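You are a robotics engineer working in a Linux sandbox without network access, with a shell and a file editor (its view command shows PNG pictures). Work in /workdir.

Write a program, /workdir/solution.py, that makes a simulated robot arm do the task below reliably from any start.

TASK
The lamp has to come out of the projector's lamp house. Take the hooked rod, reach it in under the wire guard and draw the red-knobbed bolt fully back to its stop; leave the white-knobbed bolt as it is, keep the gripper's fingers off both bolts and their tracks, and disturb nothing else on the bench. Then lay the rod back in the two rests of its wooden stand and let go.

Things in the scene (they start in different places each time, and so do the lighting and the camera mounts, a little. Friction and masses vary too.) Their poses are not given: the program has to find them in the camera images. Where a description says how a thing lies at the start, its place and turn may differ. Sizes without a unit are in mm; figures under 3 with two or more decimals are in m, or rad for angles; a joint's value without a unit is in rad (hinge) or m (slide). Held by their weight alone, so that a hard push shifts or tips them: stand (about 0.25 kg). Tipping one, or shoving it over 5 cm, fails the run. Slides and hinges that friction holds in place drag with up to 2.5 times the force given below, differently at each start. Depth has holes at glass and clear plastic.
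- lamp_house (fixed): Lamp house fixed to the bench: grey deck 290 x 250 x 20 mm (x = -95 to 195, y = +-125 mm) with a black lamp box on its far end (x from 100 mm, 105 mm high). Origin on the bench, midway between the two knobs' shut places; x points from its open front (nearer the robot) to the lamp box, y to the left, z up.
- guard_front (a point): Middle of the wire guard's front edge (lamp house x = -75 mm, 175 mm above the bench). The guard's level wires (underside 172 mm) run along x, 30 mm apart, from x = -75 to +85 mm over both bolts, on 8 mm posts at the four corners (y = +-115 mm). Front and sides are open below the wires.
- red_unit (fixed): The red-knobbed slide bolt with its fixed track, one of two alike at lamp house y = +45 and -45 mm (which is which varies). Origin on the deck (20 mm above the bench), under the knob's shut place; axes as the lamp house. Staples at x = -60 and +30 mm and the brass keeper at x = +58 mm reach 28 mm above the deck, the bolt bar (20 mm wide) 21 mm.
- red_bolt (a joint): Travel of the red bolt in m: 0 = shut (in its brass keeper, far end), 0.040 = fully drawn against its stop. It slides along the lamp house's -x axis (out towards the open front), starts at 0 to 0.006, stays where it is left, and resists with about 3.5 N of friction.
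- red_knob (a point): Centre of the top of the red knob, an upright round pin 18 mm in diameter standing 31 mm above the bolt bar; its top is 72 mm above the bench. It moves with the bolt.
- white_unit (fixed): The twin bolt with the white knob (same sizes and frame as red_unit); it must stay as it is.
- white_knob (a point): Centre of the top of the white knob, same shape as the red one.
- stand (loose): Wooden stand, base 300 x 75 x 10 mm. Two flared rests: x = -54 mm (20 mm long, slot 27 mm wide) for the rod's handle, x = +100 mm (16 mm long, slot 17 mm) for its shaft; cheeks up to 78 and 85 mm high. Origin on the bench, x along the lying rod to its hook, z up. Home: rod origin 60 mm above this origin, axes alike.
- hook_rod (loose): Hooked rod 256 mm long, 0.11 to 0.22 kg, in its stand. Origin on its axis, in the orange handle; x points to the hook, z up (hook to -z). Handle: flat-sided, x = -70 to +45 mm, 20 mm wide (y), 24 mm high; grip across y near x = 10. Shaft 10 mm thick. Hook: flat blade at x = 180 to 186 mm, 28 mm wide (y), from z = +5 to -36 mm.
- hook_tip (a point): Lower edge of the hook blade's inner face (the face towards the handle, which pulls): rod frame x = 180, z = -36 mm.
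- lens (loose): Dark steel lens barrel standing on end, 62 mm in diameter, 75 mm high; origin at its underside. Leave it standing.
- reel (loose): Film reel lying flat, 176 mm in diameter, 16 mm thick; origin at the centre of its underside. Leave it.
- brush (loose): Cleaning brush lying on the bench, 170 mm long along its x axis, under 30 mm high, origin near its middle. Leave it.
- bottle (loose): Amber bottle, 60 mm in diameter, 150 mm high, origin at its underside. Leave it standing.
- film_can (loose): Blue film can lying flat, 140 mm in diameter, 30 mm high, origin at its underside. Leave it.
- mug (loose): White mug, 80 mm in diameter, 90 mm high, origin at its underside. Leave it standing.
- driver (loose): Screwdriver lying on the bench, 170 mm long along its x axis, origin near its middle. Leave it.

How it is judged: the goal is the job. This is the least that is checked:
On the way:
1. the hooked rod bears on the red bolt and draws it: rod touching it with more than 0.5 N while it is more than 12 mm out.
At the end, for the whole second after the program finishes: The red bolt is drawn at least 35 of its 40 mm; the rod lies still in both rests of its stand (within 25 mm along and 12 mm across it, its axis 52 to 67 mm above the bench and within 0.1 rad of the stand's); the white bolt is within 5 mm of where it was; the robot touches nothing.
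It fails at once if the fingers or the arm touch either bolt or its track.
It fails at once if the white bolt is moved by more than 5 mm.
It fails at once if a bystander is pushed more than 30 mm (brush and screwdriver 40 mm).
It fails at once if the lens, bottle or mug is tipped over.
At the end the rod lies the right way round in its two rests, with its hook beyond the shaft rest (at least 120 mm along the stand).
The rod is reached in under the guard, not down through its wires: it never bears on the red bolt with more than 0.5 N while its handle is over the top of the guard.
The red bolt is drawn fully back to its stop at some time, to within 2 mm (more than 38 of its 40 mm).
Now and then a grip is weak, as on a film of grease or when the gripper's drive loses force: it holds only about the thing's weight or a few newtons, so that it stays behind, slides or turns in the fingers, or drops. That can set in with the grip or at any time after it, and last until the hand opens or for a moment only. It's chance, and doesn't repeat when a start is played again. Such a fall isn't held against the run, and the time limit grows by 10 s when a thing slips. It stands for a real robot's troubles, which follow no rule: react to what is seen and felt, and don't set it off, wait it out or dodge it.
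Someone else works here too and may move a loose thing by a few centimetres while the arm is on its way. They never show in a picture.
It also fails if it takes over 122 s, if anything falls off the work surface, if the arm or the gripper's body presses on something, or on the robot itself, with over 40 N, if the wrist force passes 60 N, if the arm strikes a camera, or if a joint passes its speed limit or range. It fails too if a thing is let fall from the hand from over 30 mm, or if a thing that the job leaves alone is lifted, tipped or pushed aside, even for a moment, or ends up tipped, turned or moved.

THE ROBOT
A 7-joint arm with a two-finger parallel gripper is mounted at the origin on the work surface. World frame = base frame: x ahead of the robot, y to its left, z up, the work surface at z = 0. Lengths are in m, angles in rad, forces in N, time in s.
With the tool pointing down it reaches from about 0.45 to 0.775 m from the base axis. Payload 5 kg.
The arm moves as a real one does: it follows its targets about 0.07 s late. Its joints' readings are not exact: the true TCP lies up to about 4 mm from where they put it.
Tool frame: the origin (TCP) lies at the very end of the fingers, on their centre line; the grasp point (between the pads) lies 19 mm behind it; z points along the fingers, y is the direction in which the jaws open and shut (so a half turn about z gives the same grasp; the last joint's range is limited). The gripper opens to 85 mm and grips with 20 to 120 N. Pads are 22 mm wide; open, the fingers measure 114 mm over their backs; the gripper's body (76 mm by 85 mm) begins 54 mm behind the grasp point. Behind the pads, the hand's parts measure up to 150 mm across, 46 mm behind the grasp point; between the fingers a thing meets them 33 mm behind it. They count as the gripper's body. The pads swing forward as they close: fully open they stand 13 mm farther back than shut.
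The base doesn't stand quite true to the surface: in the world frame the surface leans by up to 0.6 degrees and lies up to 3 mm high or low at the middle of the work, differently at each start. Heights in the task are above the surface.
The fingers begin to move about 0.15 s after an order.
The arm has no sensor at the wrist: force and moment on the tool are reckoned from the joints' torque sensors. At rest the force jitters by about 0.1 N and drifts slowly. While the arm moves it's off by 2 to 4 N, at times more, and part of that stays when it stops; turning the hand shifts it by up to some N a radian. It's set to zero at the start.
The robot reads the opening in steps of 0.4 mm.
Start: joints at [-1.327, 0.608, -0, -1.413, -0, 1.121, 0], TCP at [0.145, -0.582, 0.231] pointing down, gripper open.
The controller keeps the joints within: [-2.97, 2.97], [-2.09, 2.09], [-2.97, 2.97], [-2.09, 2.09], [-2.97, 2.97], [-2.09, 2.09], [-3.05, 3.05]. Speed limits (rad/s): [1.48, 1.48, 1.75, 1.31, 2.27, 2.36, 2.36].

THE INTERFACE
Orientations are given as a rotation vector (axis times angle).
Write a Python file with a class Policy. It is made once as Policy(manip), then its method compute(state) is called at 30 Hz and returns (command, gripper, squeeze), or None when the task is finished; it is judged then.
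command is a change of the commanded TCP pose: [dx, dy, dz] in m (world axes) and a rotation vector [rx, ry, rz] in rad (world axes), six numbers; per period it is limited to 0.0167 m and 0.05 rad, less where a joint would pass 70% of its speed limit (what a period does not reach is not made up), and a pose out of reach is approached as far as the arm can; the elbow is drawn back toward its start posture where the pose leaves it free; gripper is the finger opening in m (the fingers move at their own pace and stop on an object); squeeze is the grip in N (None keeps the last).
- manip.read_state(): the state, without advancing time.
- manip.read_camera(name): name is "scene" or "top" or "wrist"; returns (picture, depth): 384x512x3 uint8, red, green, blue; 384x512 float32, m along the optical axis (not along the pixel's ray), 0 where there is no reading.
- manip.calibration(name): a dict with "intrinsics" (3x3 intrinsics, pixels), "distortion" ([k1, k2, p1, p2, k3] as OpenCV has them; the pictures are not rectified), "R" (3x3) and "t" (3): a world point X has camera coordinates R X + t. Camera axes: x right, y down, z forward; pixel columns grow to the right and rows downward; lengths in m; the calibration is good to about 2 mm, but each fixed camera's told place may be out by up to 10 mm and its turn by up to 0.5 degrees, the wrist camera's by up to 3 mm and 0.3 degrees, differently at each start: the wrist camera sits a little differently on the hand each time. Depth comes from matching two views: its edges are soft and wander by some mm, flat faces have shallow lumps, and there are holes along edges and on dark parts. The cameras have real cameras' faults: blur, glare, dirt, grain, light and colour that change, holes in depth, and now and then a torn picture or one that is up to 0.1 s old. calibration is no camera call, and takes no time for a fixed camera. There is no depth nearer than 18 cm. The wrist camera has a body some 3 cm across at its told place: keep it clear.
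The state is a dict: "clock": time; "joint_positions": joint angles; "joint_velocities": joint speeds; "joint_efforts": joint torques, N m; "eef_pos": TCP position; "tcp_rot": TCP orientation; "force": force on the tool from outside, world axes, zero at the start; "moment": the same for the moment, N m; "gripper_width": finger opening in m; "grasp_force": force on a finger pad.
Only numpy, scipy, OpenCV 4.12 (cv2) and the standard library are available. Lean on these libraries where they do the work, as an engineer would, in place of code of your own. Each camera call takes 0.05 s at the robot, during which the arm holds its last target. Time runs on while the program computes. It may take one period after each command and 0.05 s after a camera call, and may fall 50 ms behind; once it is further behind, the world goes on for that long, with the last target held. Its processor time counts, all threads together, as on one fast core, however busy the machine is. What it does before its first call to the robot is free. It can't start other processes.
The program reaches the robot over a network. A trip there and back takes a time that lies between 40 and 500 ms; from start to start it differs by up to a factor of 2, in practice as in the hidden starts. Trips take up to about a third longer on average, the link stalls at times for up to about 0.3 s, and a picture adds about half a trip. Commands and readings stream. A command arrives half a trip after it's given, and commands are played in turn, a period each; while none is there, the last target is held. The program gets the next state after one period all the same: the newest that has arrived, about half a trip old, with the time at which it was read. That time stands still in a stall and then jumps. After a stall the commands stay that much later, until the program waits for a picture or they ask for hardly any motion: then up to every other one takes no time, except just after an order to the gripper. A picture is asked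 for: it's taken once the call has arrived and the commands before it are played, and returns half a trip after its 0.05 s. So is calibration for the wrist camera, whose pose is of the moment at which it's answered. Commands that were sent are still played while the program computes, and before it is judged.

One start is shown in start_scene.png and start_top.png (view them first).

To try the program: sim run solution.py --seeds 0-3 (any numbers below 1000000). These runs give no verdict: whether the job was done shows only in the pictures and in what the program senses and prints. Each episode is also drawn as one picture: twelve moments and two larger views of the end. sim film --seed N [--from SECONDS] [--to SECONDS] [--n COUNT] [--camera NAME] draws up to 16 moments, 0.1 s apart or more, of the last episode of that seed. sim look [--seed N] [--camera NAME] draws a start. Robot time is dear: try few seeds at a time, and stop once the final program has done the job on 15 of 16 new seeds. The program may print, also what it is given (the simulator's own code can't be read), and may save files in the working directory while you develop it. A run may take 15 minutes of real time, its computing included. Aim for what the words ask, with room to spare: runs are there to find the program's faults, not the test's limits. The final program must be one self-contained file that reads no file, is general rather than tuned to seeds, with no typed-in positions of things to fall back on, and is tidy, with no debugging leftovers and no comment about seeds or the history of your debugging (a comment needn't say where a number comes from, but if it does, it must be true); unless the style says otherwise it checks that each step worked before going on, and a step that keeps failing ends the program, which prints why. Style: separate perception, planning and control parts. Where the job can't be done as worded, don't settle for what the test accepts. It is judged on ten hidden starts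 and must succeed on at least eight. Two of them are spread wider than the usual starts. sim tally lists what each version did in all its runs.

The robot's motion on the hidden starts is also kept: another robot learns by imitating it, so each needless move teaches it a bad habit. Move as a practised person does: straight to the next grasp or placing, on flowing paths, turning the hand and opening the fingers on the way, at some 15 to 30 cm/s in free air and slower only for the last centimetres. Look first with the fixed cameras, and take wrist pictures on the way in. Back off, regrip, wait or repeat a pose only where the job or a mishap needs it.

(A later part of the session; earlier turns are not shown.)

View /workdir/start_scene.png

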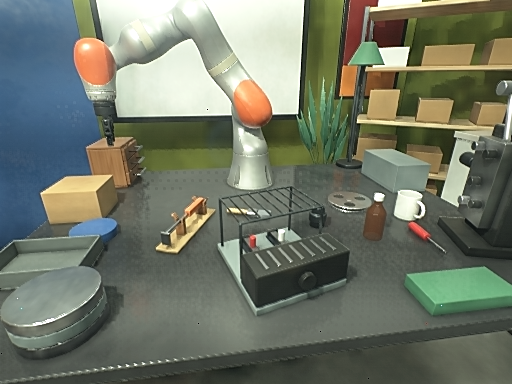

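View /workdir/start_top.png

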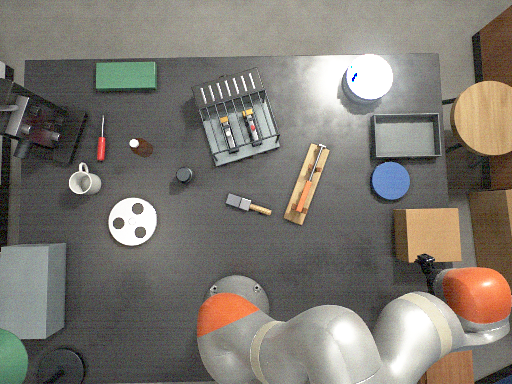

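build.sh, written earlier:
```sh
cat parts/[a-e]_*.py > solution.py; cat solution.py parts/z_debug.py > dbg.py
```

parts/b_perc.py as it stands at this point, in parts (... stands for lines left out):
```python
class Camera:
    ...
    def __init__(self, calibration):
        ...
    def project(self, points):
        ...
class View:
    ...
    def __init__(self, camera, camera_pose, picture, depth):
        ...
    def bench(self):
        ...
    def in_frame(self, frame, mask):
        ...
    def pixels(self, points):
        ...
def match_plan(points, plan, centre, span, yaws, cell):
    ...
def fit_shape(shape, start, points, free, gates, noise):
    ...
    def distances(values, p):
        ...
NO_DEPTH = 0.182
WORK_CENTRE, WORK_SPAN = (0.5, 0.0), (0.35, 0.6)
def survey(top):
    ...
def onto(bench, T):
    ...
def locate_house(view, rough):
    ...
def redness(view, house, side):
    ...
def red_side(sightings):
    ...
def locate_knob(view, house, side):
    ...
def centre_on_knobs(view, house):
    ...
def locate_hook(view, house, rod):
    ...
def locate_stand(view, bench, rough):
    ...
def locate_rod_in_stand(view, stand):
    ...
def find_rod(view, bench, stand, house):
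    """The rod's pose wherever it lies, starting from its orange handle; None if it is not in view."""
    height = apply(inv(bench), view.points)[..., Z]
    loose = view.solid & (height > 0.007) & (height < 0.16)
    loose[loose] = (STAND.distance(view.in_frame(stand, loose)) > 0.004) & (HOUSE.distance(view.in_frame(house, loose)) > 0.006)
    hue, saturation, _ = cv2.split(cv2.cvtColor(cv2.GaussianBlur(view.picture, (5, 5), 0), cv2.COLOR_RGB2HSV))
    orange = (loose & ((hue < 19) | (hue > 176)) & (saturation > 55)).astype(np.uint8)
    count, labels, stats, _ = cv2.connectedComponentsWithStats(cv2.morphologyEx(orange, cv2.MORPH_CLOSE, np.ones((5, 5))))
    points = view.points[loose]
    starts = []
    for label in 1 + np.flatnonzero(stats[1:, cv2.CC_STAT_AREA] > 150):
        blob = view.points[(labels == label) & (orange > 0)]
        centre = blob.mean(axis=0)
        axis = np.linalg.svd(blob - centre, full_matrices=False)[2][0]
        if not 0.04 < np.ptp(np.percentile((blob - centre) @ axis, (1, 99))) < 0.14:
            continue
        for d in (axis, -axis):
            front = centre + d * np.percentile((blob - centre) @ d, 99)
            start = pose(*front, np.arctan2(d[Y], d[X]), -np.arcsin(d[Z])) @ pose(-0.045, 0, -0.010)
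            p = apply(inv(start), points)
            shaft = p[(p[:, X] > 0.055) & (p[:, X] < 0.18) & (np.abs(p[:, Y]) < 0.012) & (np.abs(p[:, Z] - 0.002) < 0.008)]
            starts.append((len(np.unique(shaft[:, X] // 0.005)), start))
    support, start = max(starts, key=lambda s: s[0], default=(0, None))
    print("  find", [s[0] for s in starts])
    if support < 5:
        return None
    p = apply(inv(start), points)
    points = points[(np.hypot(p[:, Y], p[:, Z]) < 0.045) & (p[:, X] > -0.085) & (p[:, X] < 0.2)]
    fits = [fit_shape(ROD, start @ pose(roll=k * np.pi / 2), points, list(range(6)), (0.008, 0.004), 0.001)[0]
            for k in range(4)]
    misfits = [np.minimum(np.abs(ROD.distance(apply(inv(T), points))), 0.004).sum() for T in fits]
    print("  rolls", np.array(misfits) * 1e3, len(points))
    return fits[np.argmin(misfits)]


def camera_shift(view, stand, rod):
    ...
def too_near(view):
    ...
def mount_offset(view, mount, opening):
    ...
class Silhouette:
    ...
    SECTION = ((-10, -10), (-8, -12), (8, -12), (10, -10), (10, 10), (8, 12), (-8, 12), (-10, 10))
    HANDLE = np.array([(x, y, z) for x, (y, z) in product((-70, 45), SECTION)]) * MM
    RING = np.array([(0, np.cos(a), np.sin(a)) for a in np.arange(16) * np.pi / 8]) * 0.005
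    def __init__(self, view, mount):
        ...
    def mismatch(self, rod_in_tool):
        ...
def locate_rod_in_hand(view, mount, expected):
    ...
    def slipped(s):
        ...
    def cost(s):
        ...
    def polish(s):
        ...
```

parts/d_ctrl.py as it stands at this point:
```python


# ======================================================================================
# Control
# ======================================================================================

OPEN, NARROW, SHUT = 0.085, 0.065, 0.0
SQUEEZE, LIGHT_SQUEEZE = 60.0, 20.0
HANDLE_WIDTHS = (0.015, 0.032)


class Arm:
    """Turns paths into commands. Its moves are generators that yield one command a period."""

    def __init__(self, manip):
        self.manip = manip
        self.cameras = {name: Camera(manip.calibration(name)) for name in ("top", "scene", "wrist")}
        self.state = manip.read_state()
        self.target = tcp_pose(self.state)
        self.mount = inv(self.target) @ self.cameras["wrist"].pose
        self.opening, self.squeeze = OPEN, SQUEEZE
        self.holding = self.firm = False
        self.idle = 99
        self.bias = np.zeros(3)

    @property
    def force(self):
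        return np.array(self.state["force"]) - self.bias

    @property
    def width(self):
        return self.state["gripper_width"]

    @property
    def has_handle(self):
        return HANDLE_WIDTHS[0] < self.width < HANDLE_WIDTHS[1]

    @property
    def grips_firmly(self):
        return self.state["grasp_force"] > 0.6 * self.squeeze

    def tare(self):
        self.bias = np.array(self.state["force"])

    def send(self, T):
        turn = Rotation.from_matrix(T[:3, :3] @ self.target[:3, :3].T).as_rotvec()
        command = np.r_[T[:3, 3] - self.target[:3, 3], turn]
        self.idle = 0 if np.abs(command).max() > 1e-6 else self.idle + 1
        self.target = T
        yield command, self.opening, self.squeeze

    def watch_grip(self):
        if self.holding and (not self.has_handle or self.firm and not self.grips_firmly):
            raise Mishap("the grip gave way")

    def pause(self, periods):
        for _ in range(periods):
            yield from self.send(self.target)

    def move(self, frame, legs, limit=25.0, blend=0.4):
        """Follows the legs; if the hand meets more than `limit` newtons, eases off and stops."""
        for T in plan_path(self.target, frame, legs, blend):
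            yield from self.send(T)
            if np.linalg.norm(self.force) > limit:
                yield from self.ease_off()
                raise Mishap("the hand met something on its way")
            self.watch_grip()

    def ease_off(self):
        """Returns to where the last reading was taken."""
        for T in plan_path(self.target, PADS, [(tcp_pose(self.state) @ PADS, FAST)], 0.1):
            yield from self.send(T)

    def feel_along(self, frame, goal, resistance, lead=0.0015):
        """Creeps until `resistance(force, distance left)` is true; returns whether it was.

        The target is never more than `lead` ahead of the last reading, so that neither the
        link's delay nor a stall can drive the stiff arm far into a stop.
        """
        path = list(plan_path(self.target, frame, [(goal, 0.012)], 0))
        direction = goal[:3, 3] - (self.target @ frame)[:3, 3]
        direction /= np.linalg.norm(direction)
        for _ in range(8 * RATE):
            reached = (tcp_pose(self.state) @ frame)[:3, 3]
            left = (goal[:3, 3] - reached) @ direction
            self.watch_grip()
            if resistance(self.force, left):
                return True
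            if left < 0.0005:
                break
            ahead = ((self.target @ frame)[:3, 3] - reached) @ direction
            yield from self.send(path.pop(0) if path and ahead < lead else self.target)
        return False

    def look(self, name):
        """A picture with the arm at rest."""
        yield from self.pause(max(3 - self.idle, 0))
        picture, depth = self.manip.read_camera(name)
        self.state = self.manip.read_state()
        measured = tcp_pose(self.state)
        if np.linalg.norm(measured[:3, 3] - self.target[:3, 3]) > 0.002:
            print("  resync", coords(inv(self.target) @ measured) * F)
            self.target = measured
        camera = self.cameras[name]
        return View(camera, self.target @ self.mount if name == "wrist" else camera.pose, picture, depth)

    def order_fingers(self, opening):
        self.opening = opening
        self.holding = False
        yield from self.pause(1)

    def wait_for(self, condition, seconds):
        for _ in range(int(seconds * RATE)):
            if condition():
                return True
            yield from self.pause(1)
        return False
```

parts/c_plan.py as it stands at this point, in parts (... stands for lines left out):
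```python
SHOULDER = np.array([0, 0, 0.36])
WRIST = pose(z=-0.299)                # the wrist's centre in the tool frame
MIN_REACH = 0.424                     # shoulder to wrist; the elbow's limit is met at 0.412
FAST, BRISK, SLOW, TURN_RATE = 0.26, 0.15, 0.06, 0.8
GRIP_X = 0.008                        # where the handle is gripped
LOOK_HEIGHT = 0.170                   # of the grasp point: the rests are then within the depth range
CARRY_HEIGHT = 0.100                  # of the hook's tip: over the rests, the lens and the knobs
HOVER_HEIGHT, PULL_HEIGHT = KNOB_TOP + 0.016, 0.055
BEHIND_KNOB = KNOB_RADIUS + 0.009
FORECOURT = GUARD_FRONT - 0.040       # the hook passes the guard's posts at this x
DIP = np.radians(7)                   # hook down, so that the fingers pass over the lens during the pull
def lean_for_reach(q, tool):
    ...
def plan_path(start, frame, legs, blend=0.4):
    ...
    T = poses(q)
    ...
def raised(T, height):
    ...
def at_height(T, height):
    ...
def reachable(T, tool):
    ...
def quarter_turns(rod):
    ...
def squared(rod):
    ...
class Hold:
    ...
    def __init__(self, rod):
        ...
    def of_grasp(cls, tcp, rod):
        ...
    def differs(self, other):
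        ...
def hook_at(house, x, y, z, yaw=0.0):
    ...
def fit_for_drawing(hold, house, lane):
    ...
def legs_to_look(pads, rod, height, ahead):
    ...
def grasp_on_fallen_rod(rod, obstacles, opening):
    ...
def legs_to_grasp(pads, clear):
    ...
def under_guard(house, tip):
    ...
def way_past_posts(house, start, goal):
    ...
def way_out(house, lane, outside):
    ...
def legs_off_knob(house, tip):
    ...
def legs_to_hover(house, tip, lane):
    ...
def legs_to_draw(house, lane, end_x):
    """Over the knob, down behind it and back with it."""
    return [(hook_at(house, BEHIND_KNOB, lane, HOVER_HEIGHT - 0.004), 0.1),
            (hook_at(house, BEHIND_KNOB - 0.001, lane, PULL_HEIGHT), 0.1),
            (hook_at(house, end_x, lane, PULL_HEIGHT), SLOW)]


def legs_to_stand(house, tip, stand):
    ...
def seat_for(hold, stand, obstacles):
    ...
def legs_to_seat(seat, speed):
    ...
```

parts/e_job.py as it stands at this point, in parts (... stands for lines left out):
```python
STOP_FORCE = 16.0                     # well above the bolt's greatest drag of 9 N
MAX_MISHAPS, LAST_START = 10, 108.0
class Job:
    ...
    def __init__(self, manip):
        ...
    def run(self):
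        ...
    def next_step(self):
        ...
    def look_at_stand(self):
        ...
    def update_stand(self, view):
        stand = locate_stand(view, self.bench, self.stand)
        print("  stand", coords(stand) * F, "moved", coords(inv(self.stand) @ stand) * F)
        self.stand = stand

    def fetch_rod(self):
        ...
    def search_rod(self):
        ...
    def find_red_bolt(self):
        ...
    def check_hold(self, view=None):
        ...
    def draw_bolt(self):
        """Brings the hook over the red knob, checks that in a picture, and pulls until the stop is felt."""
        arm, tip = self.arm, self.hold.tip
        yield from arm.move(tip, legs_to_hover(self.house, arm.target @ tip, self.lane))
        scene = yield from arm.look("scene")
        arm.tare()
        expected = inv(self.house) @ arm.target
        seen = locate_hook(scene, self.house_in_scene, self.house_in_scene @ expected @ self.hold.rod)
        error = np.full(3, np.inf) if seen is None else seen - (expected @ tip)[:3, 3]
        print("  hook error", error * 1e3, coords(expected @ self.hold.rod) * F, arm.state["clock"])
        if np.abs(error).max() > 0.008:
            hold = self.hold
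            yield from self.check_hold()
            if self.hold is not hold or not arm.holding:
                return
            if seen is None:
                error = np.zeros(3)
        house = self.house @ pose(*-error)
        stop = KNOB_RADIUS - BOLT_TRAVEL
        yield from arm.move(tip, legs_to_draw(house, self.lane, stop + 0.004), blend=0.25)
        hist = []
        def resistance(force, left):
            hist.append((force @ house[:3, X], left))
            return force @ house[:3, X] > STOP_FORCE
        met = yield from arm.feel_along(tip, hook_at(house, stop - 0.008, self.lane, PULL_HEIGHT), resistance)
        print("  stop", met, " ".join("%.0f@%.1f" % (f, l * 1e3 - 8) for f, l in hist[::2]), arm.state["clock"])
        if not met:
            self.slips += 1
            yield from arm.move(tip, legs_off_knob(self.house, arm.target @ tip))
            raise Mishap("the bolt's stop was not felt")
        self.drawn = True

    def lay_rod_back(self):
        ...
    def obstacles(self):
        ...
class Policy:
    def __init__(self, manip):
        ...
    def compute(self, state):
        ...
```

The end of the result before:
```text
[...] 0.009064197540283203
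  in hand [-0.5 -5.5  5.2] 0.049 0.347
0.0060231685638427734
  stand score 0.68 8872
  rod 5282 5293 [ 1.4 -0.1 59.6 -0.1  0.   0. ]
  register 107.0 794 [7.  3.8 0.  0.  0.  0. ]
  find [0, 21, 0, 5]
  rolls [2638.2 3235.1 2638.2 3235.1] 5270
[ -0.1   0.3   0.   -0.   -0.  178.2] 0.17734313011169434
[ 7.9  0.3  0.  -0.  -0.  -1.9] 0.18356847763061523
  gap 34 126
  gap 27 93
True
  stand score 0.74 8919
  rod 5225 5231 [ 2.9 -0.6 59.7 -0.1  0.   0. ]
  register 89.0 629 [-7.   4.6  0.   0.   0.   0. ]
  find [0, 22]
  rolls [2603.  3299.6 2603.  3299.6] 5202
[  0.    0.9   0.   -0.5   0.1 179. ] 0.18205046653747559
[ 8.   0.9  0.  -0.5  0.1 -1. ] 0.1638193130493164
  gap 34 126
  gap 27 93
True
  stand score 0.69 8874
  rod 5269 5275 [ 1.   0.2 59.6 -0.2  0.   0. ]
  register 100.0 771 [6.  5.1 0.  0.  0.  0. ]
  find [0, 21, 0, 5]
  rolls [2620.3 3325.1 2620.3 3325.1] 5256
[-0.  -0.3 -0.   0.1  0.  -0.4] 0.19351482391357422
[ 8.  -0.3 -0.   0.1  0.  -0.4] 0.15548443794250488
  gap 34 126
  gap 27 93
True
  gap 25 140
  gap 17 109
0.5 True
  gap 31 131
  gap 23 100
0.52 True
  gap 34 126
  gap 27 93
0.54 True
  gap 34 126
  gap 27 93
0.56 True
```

```bash
cd /workdir; sed -i 's/return fits\[np.argmin(misfits)\]/return fits[np.argmin(np.array(misfits) * (1, 1.02, 1.04, 1.02))]   # upright, if the blade does not tell/' parts/b_perc.py; sh build.sh; sim run dbg.py --seeds 8-11
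```

```text
seed 8: ran (24.57 s, 0.91 s of it while the program computed)
  peaks (forces smoothed over 0.04 s; joint_speed as a share of its limit): {'wrist_N': 16.05, 'joint_speed': 0.48}
  printed:
    data/run_8865538770.pkl
      stand score 0.68 8806
      stand [ 427.6 -325.1    3.6  -13.9    0.    -0.3] moved [-4.2  8.3 -2.6 -1.9 -0.1 -0.2]
      rod 5299 5311 [ 1.5  0.2 59.6 -0.5  0.   0. ]
      knobs [array([-0.1, 46.3]), array([ -4.7, -41.3])]
      register 102.0 784 [7.  3.6 0.  0.  0.  0. ]
      house [611.4 131.1   1.2  -7.4   0.1  -0.3] from top [ 2.9  5.4 -3.8  0.6 -0.1 -0.2] 0.045
      grip 0.019062000000000003 58.43534767627716 5.5333
      in hand [-1.   0.3  1. ] 0.049 0.062
      gap 34 126
      gap 27 93
      hook 85 22.653126274611303 [180.4  -0.9 -37.6]
      hook error [ 0.2 -0.9 -1.7] [-174.3   45.   145.7    0.     7.    -0. ] 10.6333
      stop True 7@27.7 6@23.2 8@19.2 8@17.2 8@11.2 7@7.5 7@5.4 7@4.7 8@4.6 8@4.6 8@4.6 7@4.6 7@4.6 7@4.6 8@4.4 8@3.9 8@3.5 8@3.4 8@3.4 7@3.4 7@3.4 7@3.4 8@3.4 8@2.8 7@2.3 7@2.2 7@2.2 7@2.2 7@2.2 7@2.2 7@2.2 8@2.2 7@1.8 7@1.1 8@1.0 7@1.0 7@1.0 7@1.0 7@1.0 7@1.0 8@0.8 8@0.7 8@0.1 7@-0.2 7@-0.1 7@-0.2 7@-0.2 7@-0.2 8@-0.2 8@-0.2 7@-0.6 9@-1.1 10@-1.1 9@-1.2 10@-1.2 9@-1.2 9@-1.2 9@-1.2 15@-1.3 16@-1.4 16.0
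      in hand [-1.2 -0.3  0.5] 0.044 0.056
      stand score 0.37 7831
      stand [ 428.5 -325.     3.6  -14.8    0.    -0.3] moved [ 0.9  0.3  0.  -0.9  0.   0. ]
      knob [-39.7  43.1]
      stand score 0.68 8335
      stand [ 427.8 -325.1    3.6  -14.1    0.    -0.3] moved [-0.7 -0.3  0.   0.7  0.   0. ]
      rod 5404 5415 [ 0.4  1.2 59.4 -1.2  0.   0. ]
    The red bolt is drawn and the rod is back in its stand.
    q4 -2.057
seed 9: ran (22.38 s, 0.92 s of it while the program computed)
  peaks (forces smoothed over 0.04 s; joint_speed as a share of its limit): {'wrist_N': 16.43, 'joint_speed': 0.34}
  printed:
    data/run_8865616556.pkl
      stand score 0.71 8938
      stand [ 380.9 -282.1    3.4  -21.6   -0.1   -0.4] moved [-11.2  -9.5   2.    2.4  -0.3   0. ]
      rod 5245 5251 [ 2.8  0.5 59.7 -0.4  0.   0. ]
      knobs [array([-4.9, 45.4]), array([ -6.1, -42.7])]
      register 88.0 628 [-7.   2.2  0.   0.   0.   0. ]
      house [ 585.8 -123.     2.3   13.5    0.1   -0.4] from top [-10.1  -5.9   2.8   0.7  -0.3  -0.1] 0.045
      grip 0.019062000000000003 58.44871401786804 5.5167
      in hand [-1.1  1.1  0.5] 0.045 0.053
      gap 34 126
      gap 27 93
      hook 80 23.048577055304705 [178.5   2.2 -36.5]
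      hook error [-1.6  2.2 -0.3] [-174.3   45.   145.7   -0.     7.     0. ] 9.4417
      stop True 11@23.3 10@19.3 11@13.3 9@10.3 8@6.3 8@5.4 9@5.0 9@5.0 9@5.0 9@5.0 9@4.8 9@4.5 9@4.2 9@4.2 9@4.2 9@4.2 9@4.1 9@3.7 8@3.4 9@3.4 9@3.4 9@3.4 9@3.4 9@3.3 9@3.0 9@2.6 9@2.6 9@2.6 9@2.5 9@2.6 9@2.1 9@1.8 9@1.8 9@1.8 9@1.8 8@1.8 9@1.6 8@1.1 8@1.0 8@1.0 8@1.0 8@1.0 8@1.0 8@0.3 8@0.2 8@0.2 8@0.2 8@0.1 8@0.0 9@-0.2 9@-0.6 9@-0.6 9@-0.6 9@-0.7 9@-0.7 9@-1.0 9@-1.2 10@-1.3 10@-1.3 10@-1.3 13@-1.4 14@-1.4 14@-1.4 16@-1.5 15.1
      in hand [-0.8  0.3 -0. ] 0.046 0.051
      stand score 0.33 7404
      stand [ 381.7 -281.9    3.4  -22.4   -0.1   -0.4] moved [ 0.7  0.6  0.  -0.8  0.   0. ]
      knob [-39.7  45.3]
      stand score 0.66 8339
      stand [ 381.2 -282.2    3.4  -21.6   -0.1   -0.4] moved [-0.3 -0.5 -0.   0.8  0.   0. ]
      rod 5449 5460 [ 0.4  1.3 59.6 -1.   0.   0. ]
    The red bolt is drawn and the rod is back in its stand.
    q4 -2.055
seed 10: ran (24.08 s, 1.03 s of it while the program computed)
  peaks (forces smoothed over 0.04 s; joint_speed as a share of its limit): {'wrist_N': 16.44, 'joint_speed': 0.47}
  printed:
    data/run_8865923215.pkl
      stand score 0.74 8783
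      stand [ 439.8 -330.8    1.7  -25.8    0.2    0.2] moved [-5.1  1.3  5.6 -1.8 -0.5 -0.1]
      rod 5160 5171 [ 5.   0.8 59.7 -0.4  0.   0. ]
      knobs [array([-4.6, 43.7]), array([ -4.8, -43.5])]
      register 105.0 1020 [-1.  10.4  0.   0.   0.   0. ]
      house [655.7  44.2   3.1 -23.3   0.2   0.2] from top [ 3.9 -1.5  5.3 -0.5 -0.5 -0.1] -0.045
      grip 0.019062000000000003 58.433441519737244 5.8917
      in hand [-1.9 -2.4 -0.6] 0.042 0.071
      gap 34 126
      gap 27 93
      hook 95 22.65978888161166 [181.3  -1.2 -34.5]
      hook error [ 1.5 -1.2  1.3] [-174.3  -45.   145.7    0.     7.    -0. ] 10.675
      stop True 7@29.5 7@25.1 8@21.1 7@19.6 7@15.6 8@9.6 6@6.7 6@4.8 6@4.3 6@4.4 6@4.4 6@4.4 6@4.4 6@4.3 6@4.4 7@4.2 6@3.6 6@3.2 6@3.2 6@3.2 6@3.2 6@3.1 6@3.2 7@3.2 6@2.7 6@2.2 6@2.0 6@2.0 6@2.0 6@2.0 6@2.0 6@2.0 6@1.7 5@1.0 5@0.8 5@0.8 5@0.8 5@0.8 5@0.8 5@0.8 6@0.7 6@0.6 7@-0.3 7@-0.3 7@-0.3 7@-0.3 6@-0.3 7@-0.3 6@-0.3 10@-0.4 12@-0.5 14@-0.8 14@-0.8 14@-0.8 14@-0.8 14@-0.8 14@-0.8 17@-0.9 15.8333
      in hand [-2.1 -2.  -0.5] 0.04 0.067
      stand score 0.35 8003
      stand [ 440.8 -330.2    1.7  -26.3    0.3    0.2] moved [ 0.6  1.   0.  -0.4  0.   0. ]
      knob [-39.6 -42.9]
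      stand score 0.68 8382
      stand [ 440.  -330.8    1.7  -25.6    0.2    0.2] moved [-0.5 -0.9 -0.   0.6  0.   0. ]
      rod 5456 5468 [-0.2  1.9 59.6 -0.8  0.   0. ]
    The red bolt is drawn and the rod is back in its stand.
    q4 -2.055
seed 11: ran (70.46 s, 1.26 s of it while the program computed)
  peaks (forces smoothed over 0.04 s; joint_speed as a share of its limit): {'wrist_N': 14.64, 'joint_speed': 0.42}
  printed:
    data/run_8865846586.pkl
      stand score 0.68 8158
      stand [ 355.9 -251.6   -1.7   -8.3   -0.4   -0.4] moved [10.  -0.5 -2.5 -2.3 -0.5 -0.2]
      rod 5082 5088 [-0.3  0.6 59.7 -0.6  0.   0. ]
      knobs [array([-1.8, 47.3]), array([ -0.1, -42.8])]
      register 94.0 562 [ 0.  -3.9  0.   0.   0.   0. ]
      house [551.9   2.9  -2.8   6.8  -0.2  -0.5] from top [11.9 -6.3 -2.1  0.4 -0.4 -0.3] 0.045
      grip 0.019062000000000003 58.66139888763428 5.75
      in hand [-1.1 -2.  -1. ] 0.038 0.047
      gap 34 126
      gap 27 93
      hook 71 22.01906541939557 [176.9   1.3 -37.9]
      hook error [-3.3  1.3 -1.5] [-173.4   45.   148.3    0.     7.9    0. ] 10.1333
      stop False 11@23.3 12@22.8 12@19.3 11@10.9 11@8.7 11@6.2 12@5.2 12@5.2 12@5.2 12@5.2 12@5.2 12@5.2 12@5.1 12@4.8 12@4.7 12@4.8 12@4.8 12@4.8 12@4.7 12@4.4 12@4.4 12@4.4 12@4.4 12@4.4 12@4.4 11@4.1 12@4.0 11@4.0 11@4.0 11@4.0 11@4.0 11@3.7 11@3.6 12@3.6 12@3.6 11@3.6 12@3.4 11@3.2 11@3.2 11@3.2 11@3.1 11@3.2 11@2.9 11@2.8 11@2.8 11@2.8 11@2.8 11@2.7 11@2.5 11@2.4 11@2.4 11@2.4 11@2.4 11@2.4 11@2.4 11@2.4 11@2.0 11@2.0 11@2.0 11@2.0 11@2.0 11@2.0 11@1.6 11@1.6 11@1.6 12@1.6 11@1.6 11@1.6 12@1.5 12@1.3 11@1.2 11@1.2 11@1.2 11@1.1 12@1.1 11@0.8 11@0.8 11@0.8 11@0.8 11@0.8 11@0.5 11@0.4 11@0.4 11@0.4 11@0.4 11@0.4 11@0.4 11@0.0 11@-0.0 11@0.0 11@-0.0 11@-0.0 11@-0.0 11@-0.1 11@-0.4 11@-0.4 11@-0.4 11@-0.4 11@-0.4 12@-0.5 12@-0.8 12@-0.8 11@-0.8 11@-0.8 12@-0.8 12@-0.8 12@-0.8 12@-1.2 12@-1.2 12@-1.2 12@-1.2 11@-1.2 12@-1.3 12@-1.4 12@-1.6 12@-1.6 12@-1.6 12@-1.6 12@-1.6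 12@-1.7 19.5917
    20.2 s: the bolt's stop was not felt
      in hand [-1.4 -3.2 -1.5] 0.043 0.058
      gap 34 126
      gap 27 93
      hook 73 20.321415910370526 [177.6   1.2 -38.1]
      hook error [-2.6  1.2 -1.7] [-173.4   45.   148.3    0.     7.9    0. ] 22.125
      stop False 1@23.6 1@19.6 2@15.6 2@11.6 1@9.2 1@6.0 1@4.1 1@3.9 1@4.0 1@4.0 1@4.0 1@4.0 1@3.6 1@2.8 1@2.4 1@2.3 1@2.4 1@2.3 1@1.8 1@1.1 1@0.9 1@0.8 1@0.8 1@0.4 1@-0.0 3@-0.3 4@-0.5 4@-0.5 4@-0.5 5@-0.7 7@-1.0 8@-1.1 10@-1.2 10@-1.3 10@-1.3 10@-1.3 10@-1.6 10@-1.6 10@-1.6 10@-1.7 11@-1.7 12@-1.8 12@-1.8 11@-1.8 11@-1.9 11@-1.8 11@-1.9 14@-1.9 13@-2.0 13@-2.0 13@-2.0 13@-2.0 13@-2.1 13@-2.0 13@-2.1 13@-2.0 13@-2.1 13@-2.0 13@-2.0 13@-2.1 13@-2.0 13@-2.1 13@-2.0 13@-2.0 13@-2.1 13@-2.0 13@-2.1 13@-2.0 13@-2.0 13@-2.0 13@-2.0 13@-2.0 13@-2.0 13@-2.0 13@-2.1 13@-2.0 12@-2.0 13@-2.0 13@-2.0 13@-2.1 13@-2.0 13@-2.1 13@-2.0 13@-2.1 13@-2.1 13@-2.0 13@-2.0 13@-2.0 13@-2.1 13@-2.1 13@-2.0 13@-2.0 13@-2.1 13@-2.0 13@-2.0 13@-2.1 13@-2.0 13@-2.0 13@-2.0 13@-2.0 13@-2.0 13@-2.0 13@-2.1 13@-2.0 13@-2.0 13@-2.0 13@-2.0 13@-2.1 13@-2.0 13@-2.1 13@-2.0 13@-2.0 13@-2.1 13@-2.1 13@-2.0 13@-2.0 13@-2.0 13@-2.1 13@-2.0 13@-2.1 31.5667
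    32.2 s: the bolt's stop was not felt
      in hand [-0.7 -0.4  0.4] 0.048 0.056
      gap 34 126
      gap 27 93
      hook 76 22.86903468045635 [177.6   1.6 -39.7]
      hook error [-2.9  1.6 -3.3] [-173.4   45.   148.3    0.     7.9    0. ] 33.9667
      stop False 2@34.2 2@30.2 2@28.7 1@24.7 2@15.7 2@12.2 2@8.9 1@5.8 1@4.2 1@4.0 1@4.0 2@4.0 1@4.0 1@3.8 1@3.2 1@2.5 1@2.3 1@2.4 1@2.4 1@2.4 1@2.2 2@1.3 1@0.8 1@0.7 1@0.8 1@0.8 1@0.6 1@0.2 2@-0.6 2@-0.7 2@-0.7 2@-0.7 3@-0.9 4@-1.0 8@-1.4 8@-1.5 8@-1.5 8@-1.5 9@-1.5 9@-1.5 11@-1.8 11@-1.9 11@-2.0 11@-1.9 11@-1.9 11@-2.0 13@-2.1 12@-2.1 12@-2.2 12@-2.2 12@-2.1 12@-2.1 13@-2.2 13@-2.3 14@-2.4 13@-2.4 13@-2.4 13@-2.4 13@-2.3 13@-2.4 13@-2.4 13@-2.4 13@-2.4 13@-2.4 13@-2.3 13@-2.4 13@-2.3 13@-2.4 13@-2.4 13@-2.4 13@-2.3 13@-2.4 13@-2.4 13@-2.4 13@-2.3 13@-2.4 13@-2.4 13@-2.4 13@-2.4 13@-2.4 13@-2.4 13@-2.3 14@-2.3 13@-2.4 13@-2.4 14@-2.4 13@-2.4 13@-2.3 13@-2.4 13@-2.4 14@-2.4 14@-2.4 13@-2.4 13@-2.4 13@-2.3 14@-2.4 13@-2.4 13@-2.4 14@-2.4 13@-2.4 13@-2.4 13@-2.3 13@-2.4 13@-2.4 13@-2.3 13@-2.4 13@-2.4 13@-2.4 13@-2.4 13@-2.3 13@-2.4 14@-2.4 13@-2.4 13@-2.4 14@-2.4 14@-2.4 14@-2.4 13@-2.4 13@-2.3 13@-2.4 43.425
    44.1 s: the bolt's stop was not felt
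      in hand [-1.3 -2.6 -1.2] 0.042 0.057
      in hand [-1.2 -3.1 -1.6] 0.043 0.057
      stand score 0.31 7358
      stand [ 356.2 -250.4   -1.7   -8.3   -0.4   -0.4] moved [ 0.2  1.2  0.  -0.1  0.  -0. ]
      stand score 0.72 8455
      stand [ 356.  -250.9   -1.7   -8.4   -0.4   -0.4] moved [-0.2 -0.5  0.  -0.1  0.   0. ]
      rod 5050 5057 [ 0.8  0.8 59.7  0.3  0.   0. ]
      grip 0.019062000000000003 59.551119804382324 53.3667
      in hand [-2.1 -2.9 -0.8] 0.041 0.075
      gap 34 126
      gap 27 93
      hook 75 23.66389086544262 [177.    0.2 -39.5]
      hook error [-3.5  0.2 -3.1] [-173.4   45.   148.3    0.     7.9    0. ] 57.85
      stop True 1@21.0 1@17.1 2@13.0 2@9.8 2@7.0 1@4.8 2@4.0 2@4.0 2@4.0 2@3.9 2@4.0 2@3.9 2@3.6 2@2.9 2@2.4 2@2.4 2@2.3 2@2.3 2@1.8 2@1.6 2@0.9 2@0.8 2@0.8 2@0.7 2@0.7 3@-0.1 3@-0.6 3@-0.7 3@-0.7 4@-0.7 3@-0.7 7@-1.2 9@-1.5 9@-1.5 10@-1.5 10@-1.6 10@-1.5 12@-1.8 12@-1.9 12@-1.9 12@-1.9 12@-1.9 12@-1.9 15@-2.0 14@-2.2 14@-2.2 14@-2.1 13@-2.2 14@-2.1 13@-2.2 16@-2.2 62.6667
      in hand [-2.  -2.7 -0.5] 0.043 0.077
      stand score 0.32 7450
      stand [ 356.3 -250.5   -1.7   -8.8   -0.4   -0.4] moved [ 0.2  0.4  0.  -0.4  0.   0. ]
      knob [-40.6  45.6]
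      stand score 0.69 8264
      stand [ 355.8 -251.1   -1.7   -8.7   -0.4   -0.4] moved [-0.4 -0.7 -0.   0.2  0.  -0. ]
      rod 5416 5424 [-0.6  0.9 59.6 -0.4  0.   0. ]
    The red bolt is drawn and the rod is back in its stand.
    q4 -2.056
seed 8 drawn, picture: /workdir/pics/film_19_8.png
seed 9 drawn, picture: /workdir/pics/film_19_9.png
seed 10 drawn, picture: /workdir/pics/film_19_10.png
seed 11 drawn, picture: /workdir/pics/film_19_11.png
4 run
```

```bash
cd /workdir; python3 - <<'E'
s=open('parts/d_ctrl.py').read()
a=s.index('    def feel_along');b=s.index('    def look')
s=s[:a]+'''    def feel_for_stop(self, frame, goal, direction, span, resistance):
        """Creeps along `direction` to the goal; returns whether `resistance` newtons were met within `span` of it.

        The target keeps just ahead of the last reading (plus the arm's give under the load), so
        that neither the link's delay nor a stall can drive the stiff arm far into the stop.
        """
        path = list(plan_path(self.target, frame, [(goal, 0.008)], 0))
        for _ in range(7 * RATE):
            reached = (tcp_pose(self.state) @ frame)[:3, 3]
            left, load = (goal[:3, 3] - reached) @ direction, -self.force @ direction
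            self.hist.append((load, left))
            self.watch_grip()
            if load > resistance:
                return left < span
            if left < 0.0015:
                break
            ahead = ((self.target @ frame)[:3, 3] - reached) @ direction
            yield from self.send(path.pop(0) if path and ahead < 0.0015 + load / 13e3 else self.target)
        return False

'''+s[b:]
s=s.replace("            if load > resistance:\n                return left < span\n            if left < 0.0015:","            if load > resistance and left < span:\n                return True\n            if left < 0.0015 or load > 2 * resistance:")
open('parts/d_ctrl.py','w').write(s)
s=open('parts/c_plan.py').read()
s=s.replace("            (hook_at(house, end_x, lane, PULL_HEIGHT), SLOW)]","            (hook_at(house, end_x + 0.005, lane, PULL_HEIGHT), SLOW),\n            (hook_at(house, end_x, lane, PULL_HEIGHT), 0.015)]")
open('parts/c_plan.py','w').write(s)
s=open('parts/e_job.py').read()
a=s.index('        yield from arm.move(tip, legs_to_draw');b=s.index('        if not met:')
s=s[:a]+'''        yield from arm.move(tip, legs_to_draw(house, self.lane, stop - 0.0015), limit=35, blend=0.25)
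        arm.hist = []
        met = yield from arm.feel_for_stop(tip, hook_at(house, stop - 0.009, self.lane, PULL_HEIGHT), -house[:3, X],
                                           0.013, STOP_FORCE)
        print("  stop", met, " ".join("%.0f@%.1f" % (f, l * 1e3 - 9) for f, l in arm.hist[::-3][::-1][-25:]), arm.state["clock"])
'''+s[b:]
s=s.replace('''        self.stand = stand
''','''        moved = np.abs(coords(inv(self.stand) @ stand))
        if not self.arm.holding or moved[:2].max() > 0.002 or moved[YAW] > 0.025:
            self.stand = stand            # otherwise the view without the rod in the way was the better one
''')
open('parts/e_job.py','w').write(s)
E
sh build.sh; sim run dbg.py --seeds 12-19 | grep -v -e 'score' -e gap -e drawn, -e '  hook [0-9]'
```

```text
seed 12: ran (22.97 s, 0.98 s of it while the program computed)
  peaks (forces smoothed over 0.04 s; joint_speed as a share of its limit): {'wrist_N': 20.6, 'joint_speed': 0.37}
  printed:
    data/run_8976054256.pkl
      stand [ 436.8 -309.6    5.6  -23.    -0.6    0. ] moved [ 4.2 -9.8  5.2  1.  -0.  -0.2]
      rod 5224 5235 [-3.7 -1.  59.9  0.6  0.   0. ]
      knobs [array([-3.8, 47.4]), array([ -2.1, -42.7])]
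      register 103.0 904 [-2.   4.8  0.   0.   0.   0. ]
      house [616.8  -3.1   6.4   5.9  -0.6  -0.3] from top [-1.7 -7.1  4.  -0.9  0.1 -0.2] -0.045
      grip 0.019062000000000003 58.50672483444214 6.5167
      in hand [-1.5 -0.3  1.9] 0.049 0.104
      hook error [-1.2 -0.4 -1.2] [-174.3  -45.   145.7   -0.     7.     0. ] 11.325
      stop True 7@13.8 5@6.0 6@3.8 5@2.4 5@0.9 9@-0.4 11@-0.5 10@-0.5 10@-0.5 10@-0.6 11@-0.5 15@-0.6 18@-0.9 14.3917
      in hand [-1.1 -0.4  1.9] 0.046 0.098
      stand [ 438.2 -309.2    5.6  -23.7   -0.6    0. ] moved [ 1.1  0.9 -0.  -0.7  0.   0. ]
      knob [-39.5 -44.4]
      stand [ 437.1 -309.6    5.6  -22.7   -0.6    0. ] moved [0.3 0.2 0.  0.3 0.  0. ]
      rod 5448 5456 [-0.2  1.1 59.7 -1.1  0.   0. ]
    The red bolt is drawn and the rod is back in its stand.
    q4 -2.056
seed 13: ran (20.19 s, 0.92 s of it while the program computed)
  peaks (forces smoothed over 0.04 s; joint_speed as a share of its limit): {'wrist_N': 23.36, 'joint_speed': 0.43}
  printed:
    data/run_8976036040.pkl
      stand [ 449.7 -261.5    2.1   -8.7    0.    -0. ] moved [-7.8 -5.4 -3.1 -2.7 -0.  -0.3]
      rod 5141 5149 [ 0.3 -0.1 60.   0.3  0.   0. ]
      knobs [array([-4.2, 46.7]), array([ -2. , -43.8])]
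      register 92.0 653 [-6.   5.6  0.   0.   0.   0. ]
      house [684.9  18.1   2.   12.5   0.   -0. ] from top [-9.9 -8.9 -4.5 -0.1  0.1 -0.2] -0.045
      grip 0.019062000000000003 58.64719748497009 5.8083
      in hand [-1.2 -0.2  1.2] 0.045 0.068
      hook error [-1.5 -1.1 -1.2] [-174.3  -45.   145.7    0.     7.     0. ] 9.825
      stop True 6@3.3 6@1.5 6@0.1 7@-0.7 7@-0.9 7@-0.8 7@-0.8 11@-1.2 15@-1.4 16@-1.5 16@-1.5 16@-1.5 12.7167
      in hand [-1.8 -0.8  0.3] 0.044 0.066
      stand [ 450.8 -261.     2.1   -8.8    0.    -0. ] moved [ 1.   0.7  0.  -0.1  0.   0. ]
      knob [-40.3 -45.5]
      stand [ 450.2 -261.4    2.1   -8.5    0.    -0. ] moved [0.5 0.3 0.  0.2 0.  0. ]
      rod 5514 5528 [-0.4 -0.1 59.9 -0.4  0.   0. ]
    The red bolt is drawn and the rod is back in its stand.
    q4 -1.851
seed 14: ran (21.84 s, 0.93 s of it while the program computed)
  peaks (forces smoothed over 0.04 s; joint_speed as a share of its limit): {'wrist_N': 21.53, 'joint_speed': 0.52}
  printed:
    data/run_8975994756.pkl
      stand [ 376.6 -306.2    2.5   -4.5   -0.5   -0.1] moved [ 2.6 -7.3 -0.1 -4.5 -0.2  0.2]
      rod 5088 5102 [-2.6 -1.2 59.9  0.5  0.   0. ]
      knobs [array([-4. , 46.9]), array([ -2. , -45.1])]
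      register 76.0 474 [-4.   5.7  0.   0.   0.   0. ]
      house [ 683.4 -117.1    4.5  -10.4   -0.5   -0.1] from top [  3.6 -13.5   1.6   1.   -0.2   0.2] 0.045
      grip 0.019062000000000003 58.9612090587616 6.05
      in hand [-1.2 -2.2  0.4] 0.049 0.093
      hook error [-0.7  0.6 -0.2] [-174.3   45.   145.7    0.     7.    -0. ] 10.3667
      stop True 9@7.9 9@3.0 10@2.0 10@0.4 10@-0.5 10@-0.5 10@-0.5 10@-0.6 10@-0.6 10@-1.1 9@-1.7 10@-1.8 10@-1.8 12@-1.9 12@-1.9 18@-2.1 13.7917
      in hand [-1.6 -3.1 -0.3] 0.046 0.09
      stand [ 377.2 -305.5    2.5   -5.1   -0.5   -0.1] moved [ 0.6  0.8 -0.  -0.6  0.   0. ]
      knob [-39.5  45.3]
      stand [ 376.8 -305.5    2.5   -4.7   -0.5   -0.1] moved [ 0.1  0.7 -0.  -0.1  0.   0. ]
      rod 5471 5479 [-0.3  0.3 59.7 -0.4  0.   0. ]
    The red bolt is drawn and the rod is back in its stand.
    q4 -1.967
seed 15: ran (22.57 s, 0.97 s of it while the program computed)
  peaks (forces smoothed over 0.04 s; joint_speed as a share of its limit): {'wrist_N': 19.84, 'joint_speed': 0.52}
  printed:
    data/run_8975990331.pkl
      stand [ 339.8 -265.1   -0.5  -15.7    0.1    0.5] moved [ 1.  -0.9  2.6 -3.7 -0.2 -0. ]
      rod 5052 5061 [ 4.8 -0.7 59.8  0.4  0.   0. ]
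      knobs [array([-5.2, 45.9]), array([  0.7, -44.6])]
      register 79.0 614 [-6.   3.5  0.   0.   0.   0. ]
      house [710.2   1.3   2.2  -0.1  -0.    0.5] from top [ 3.7 -8.3  3.6 -1.6 -0.2 -0.1] 0.045
      grip 0.019062000000000003 58.3266019821167 6.2
      in hand [-1.2 -3.   0.5] 0.046 0.136
      hook error [ 2.6 -6.  -0.4] [-174.3   45.   145.7    0.     7.     0. ] 11.3417
      stop True 12@9.0 12@4.6 11@1.5 11@1.1 12@-0.1 11@-0.5 11@-0.5 11@-0.6 11@-0.5 12@-0.5 18@-0.9 14.175
      in hand [-1.4 -3.4  0.3] 0.046 0.138
      stand [ 340.3 -263.7   -0.5  -16.3    0.1    0.5] moved [ 0.1  1.4  0.  -0.6  0.  -0. ]
      knob [-41.6  44.1]
      stand [ 340.  -264.5   -0.5  -16.     0.1    0.5] moved [-0.   0.5  0.  -0.2  0.   0. ]
      rod 5454 5462 [ 0.1  0.1 59.5 -0.3  0.   0. ]
    The red bolt is drawn and the rod is back in its stand.
    q4 -2.021
seed 16: ran (20.92 s, 1.0 s of it while the program computed)
  peaks (forces smoothed over 0.04 s; joint_speed as a share of its limit): {'wrist_N': 22.52, 'joint_speed': 0.37}
  printed:
    data/run_8998377007.pkl
      stand [ 464.  -244.6    7.8  -19.    -0.1   -0.3] moved [ 1.9 13.7  2.4 -1.   0.   0.3]
      rod 5461 5469 [-3.1  0.5 59.6 -0.7  0.   0. ]
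      knobs [array([-6.2, 44.5]), array([ -4.8, -44.4])]
      register 106.0 846 [0.  9.8 0.  0.  0.  0. ]
      house [613.3 -28.5   6.7  -0.3  -0.   -0.3] from top [ 5.2  7.   3.6  0.2 -0.1  0.3] -0.045
      grip 0.019062000000000003 58.327521085739136 6.025
      in hand [-1.4 -0.4  1.1] 0.045 0.073
      hook error [-0.2  0.9 -1.3] [-174.3  -45.   145.7    0.     7.     0. ] 10.3667
      stop True 9@3.3 9@2.1 8@0.1 9@-0.4 9@-0.4 8@-0.5 9@-0.7 9@-1.1 9@-1.5 11@-1.6 11@-1.6 17@-1.8 13.325
      in hand [-1.9 -2.7 -0.8] 0.042 0.07
      stand [ 464.2 -244.3    7.8  -19.8   -0.1   -0.3] moved [ 0.1  0.3  0.  -0.8  0.   0. ]
      knob [-40.5 -44.7]
      stand [ 464.4 -244.     7.8  -19.7   -0.1   -0.3] moved [ 0.1  0.6 -0.  -0.7  0.   0. ]
      rod 5433 5447 [-0.7 -0.3 59.4  0.6  0.   0. ]
    The red bolt is drawn and the rod is back in its stand.
    q4 -2.056
seed 17: ran (19.98 s, 0.97 s of it while the program computed)
  peaks (forces smoothed over 0.04 s; joint_speed as a share of its limit): {'wrist_N': 22.09, 'joint_speed': 0.55}
  printed:
    data/run_8999002520.pkl
      stand [ 409.  -312.8    2.6  -29.6   -0.1    0.4] moved [19.  -4.9  4.3  0.4 -0.5 -0.1]
      rod 5139 5148 [-4.1  0.6 59.8 -0.2  0.   0. ]
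      knobs [array([-5. , 42.7]), array([ -3.4, -47.8])]
      register 82.0 618 [3.  7.4 0.  0.  0.  0. ]
      house [ 652.6 -158.3    4.5  -30.    -0.1    0.4] from top [16.8 -6.   4.8  0.4 -0.5 -0.1] 0.045
      grip 0.019062000000000003 58.34040641784668 5.3917
      in hand [-1.1 -1.2 -0.4] 0.041 0.049
      hook error [-1.7 -0.6 -2.7] [-174.3   45.   145.7    0.     7.     0. ] 9.825
      stop True 10@1.9 10@0.4 10@-0.6 10@-0.7 10@-0.7 12@-0.9 17@-1.2 12.2167
      in hand [-0.9 -1.  -0.2] 0.047 0.054
      stand [ 409.5 -312.1    2.6  -29.8   -0.1    0.4] moved [ 0.2  0.9  0.  -0.2  0.   0. ]
      knob [-38.7  43.2]
      stand [ 408.9 -312.7    2.6  -29.3   -0.1    0.4] moved [-0.1  0.   0.   0.3  0.   0. ]
      rod 5408 5420 [-0.2  0.7 59.6 -0.7  0.   0. ]
    The red bolt is drawn and the rod is back in its stand.
    q4 -2.05
seed 18: ran (23.72 s, 0.95 s of it while the program computed)
  peaks (forces smoothed over 0.04 s; joint_speed as a share of its limit): {'wrist_N': 20.84, 'joint_speed': 0.33}
  printed:
    data/run_8999681103.pkl
      stand [ 362.2 -364.     4.1  -13.6   -0.6    0.1] moved [-11.   -4.3  13.8  -1.6  -0.2  -0.3]
      rod 5221 5228 [ 2.3  0.3 59.8 -0.2  0.   0. ]
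      knobs [array([-4.5, 44.6]), array([ -5.7, -43.4])]
      register 99.0 729 [1.  9.9 0.  0.  0.  0. ]
      house [593.4 -28.2   6.6  -9.4  -0.6   0.1] from top [  0.7 -17.6  12.2   2.1  -0.2  -0.3] 0.045
      grip 0.019062000000000003 58.33857536315918 6.3583
      in hand [-1.5 -1.7 -0.1] 0.039 0.059
      hook error [ 0.9 -1.6 -0.6] [-174.3   45.   145.7    0.     7.    -0. ] 11.5833
      stop True 7@13.6 6@6.2 7@4.0 7@2.2 7@0.5 6@-0.5 7@-0.6 7@-0.7 7@-0.7 7@-0.8 10@-1.1 15@-1.2 15@-1.2 15@-1.3 15@-1.3 17@-1.5 14.8583
      in hand [-1.4  0.1  1. ] 0.043 0.065
      stand [ 363.2 -363.7    4.1  -14.    -0.6    0.1] moved [ 0.9  0.5 -0.  -0.3  0.   0. ]
      knob [-40.2  46.9]
      stand [ 362.7 -364.1    4.1  -13.5   -0.6    0.1] moved [ 0.5 -0.   0.   0.2  0.  -0. ]
      rod 5452 5461 [-0.8  0.9 59.7 -0.5  0.   0. ]
    The red bolt is drawn and the rod is back in its stand.
    q4 -2.056
seed 19: ran (24.88 s, 0.96 s of it while the program computed)
  peaks (forces smoothed over 0.04 s; joint_speed as a share of its limit): {'wrist_N': 26.66, 'joint_speed': 0.61}
  printed:
    data/run_9000213425.pkl
      stand [ 325.9 -323.9   -1.   -13.    -0.6    0.3] moved [-10.5 -13.3  10.7  -1.   -0.4  -0.2]
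      rod 4975 4989 [ 4.8  1.1 59.9 -0.6  0.   0. ]
      knobs [False, False]
      register 73.0 560 [-2.   4.8  0.   0.   0.   0. ]
      house [571.6 158.9   3.2 -20.9  -0.6   0.4] from top [ -8.6 -19.7   9.7   1.3  -0.4  -0.1] 0.045
      grip 0.019062000000000003 58.271382451057434 6.1583
      in hand [-1.8 -1.3  0.5] 0.041 0.08
      hook error [-3.2 -5.  -0.2] [-174.3   45.   145.7    0.     7.    -0. ] 11.9167
      stop True 8@4.8 8@3.5 8@1.9 9@-0.1 9@-0.7 9@-0.7 9@-0.7 8@-0.7 9@-0.9 10@-1.8 13@-1.9 13@-1.9 13@-1.9 13@-1.9 18@-2.1 15.2667
      in hand [-1.5 -0.1  1.3] 0.048 0.077
      stand [ 326.6 -323.2   -1.   -13.4   -0.6    0.3] moved [ 0.5  0.8  0.  -0.5  0.   0. ]
      knob [-40.7  45. ]
      stand [ 326.1 -324.1   -1.   -13.    -0.6    0.3] moved [ 0.3 -0.2  0.  -0.   0.   0. ]
      rod 5494 5512 [-0.2  0.9 59.9 -0.3  0.   0. ]
    The red bolt is drawn and the rod is back in its stand.
    q4 -2.057
8 run
```

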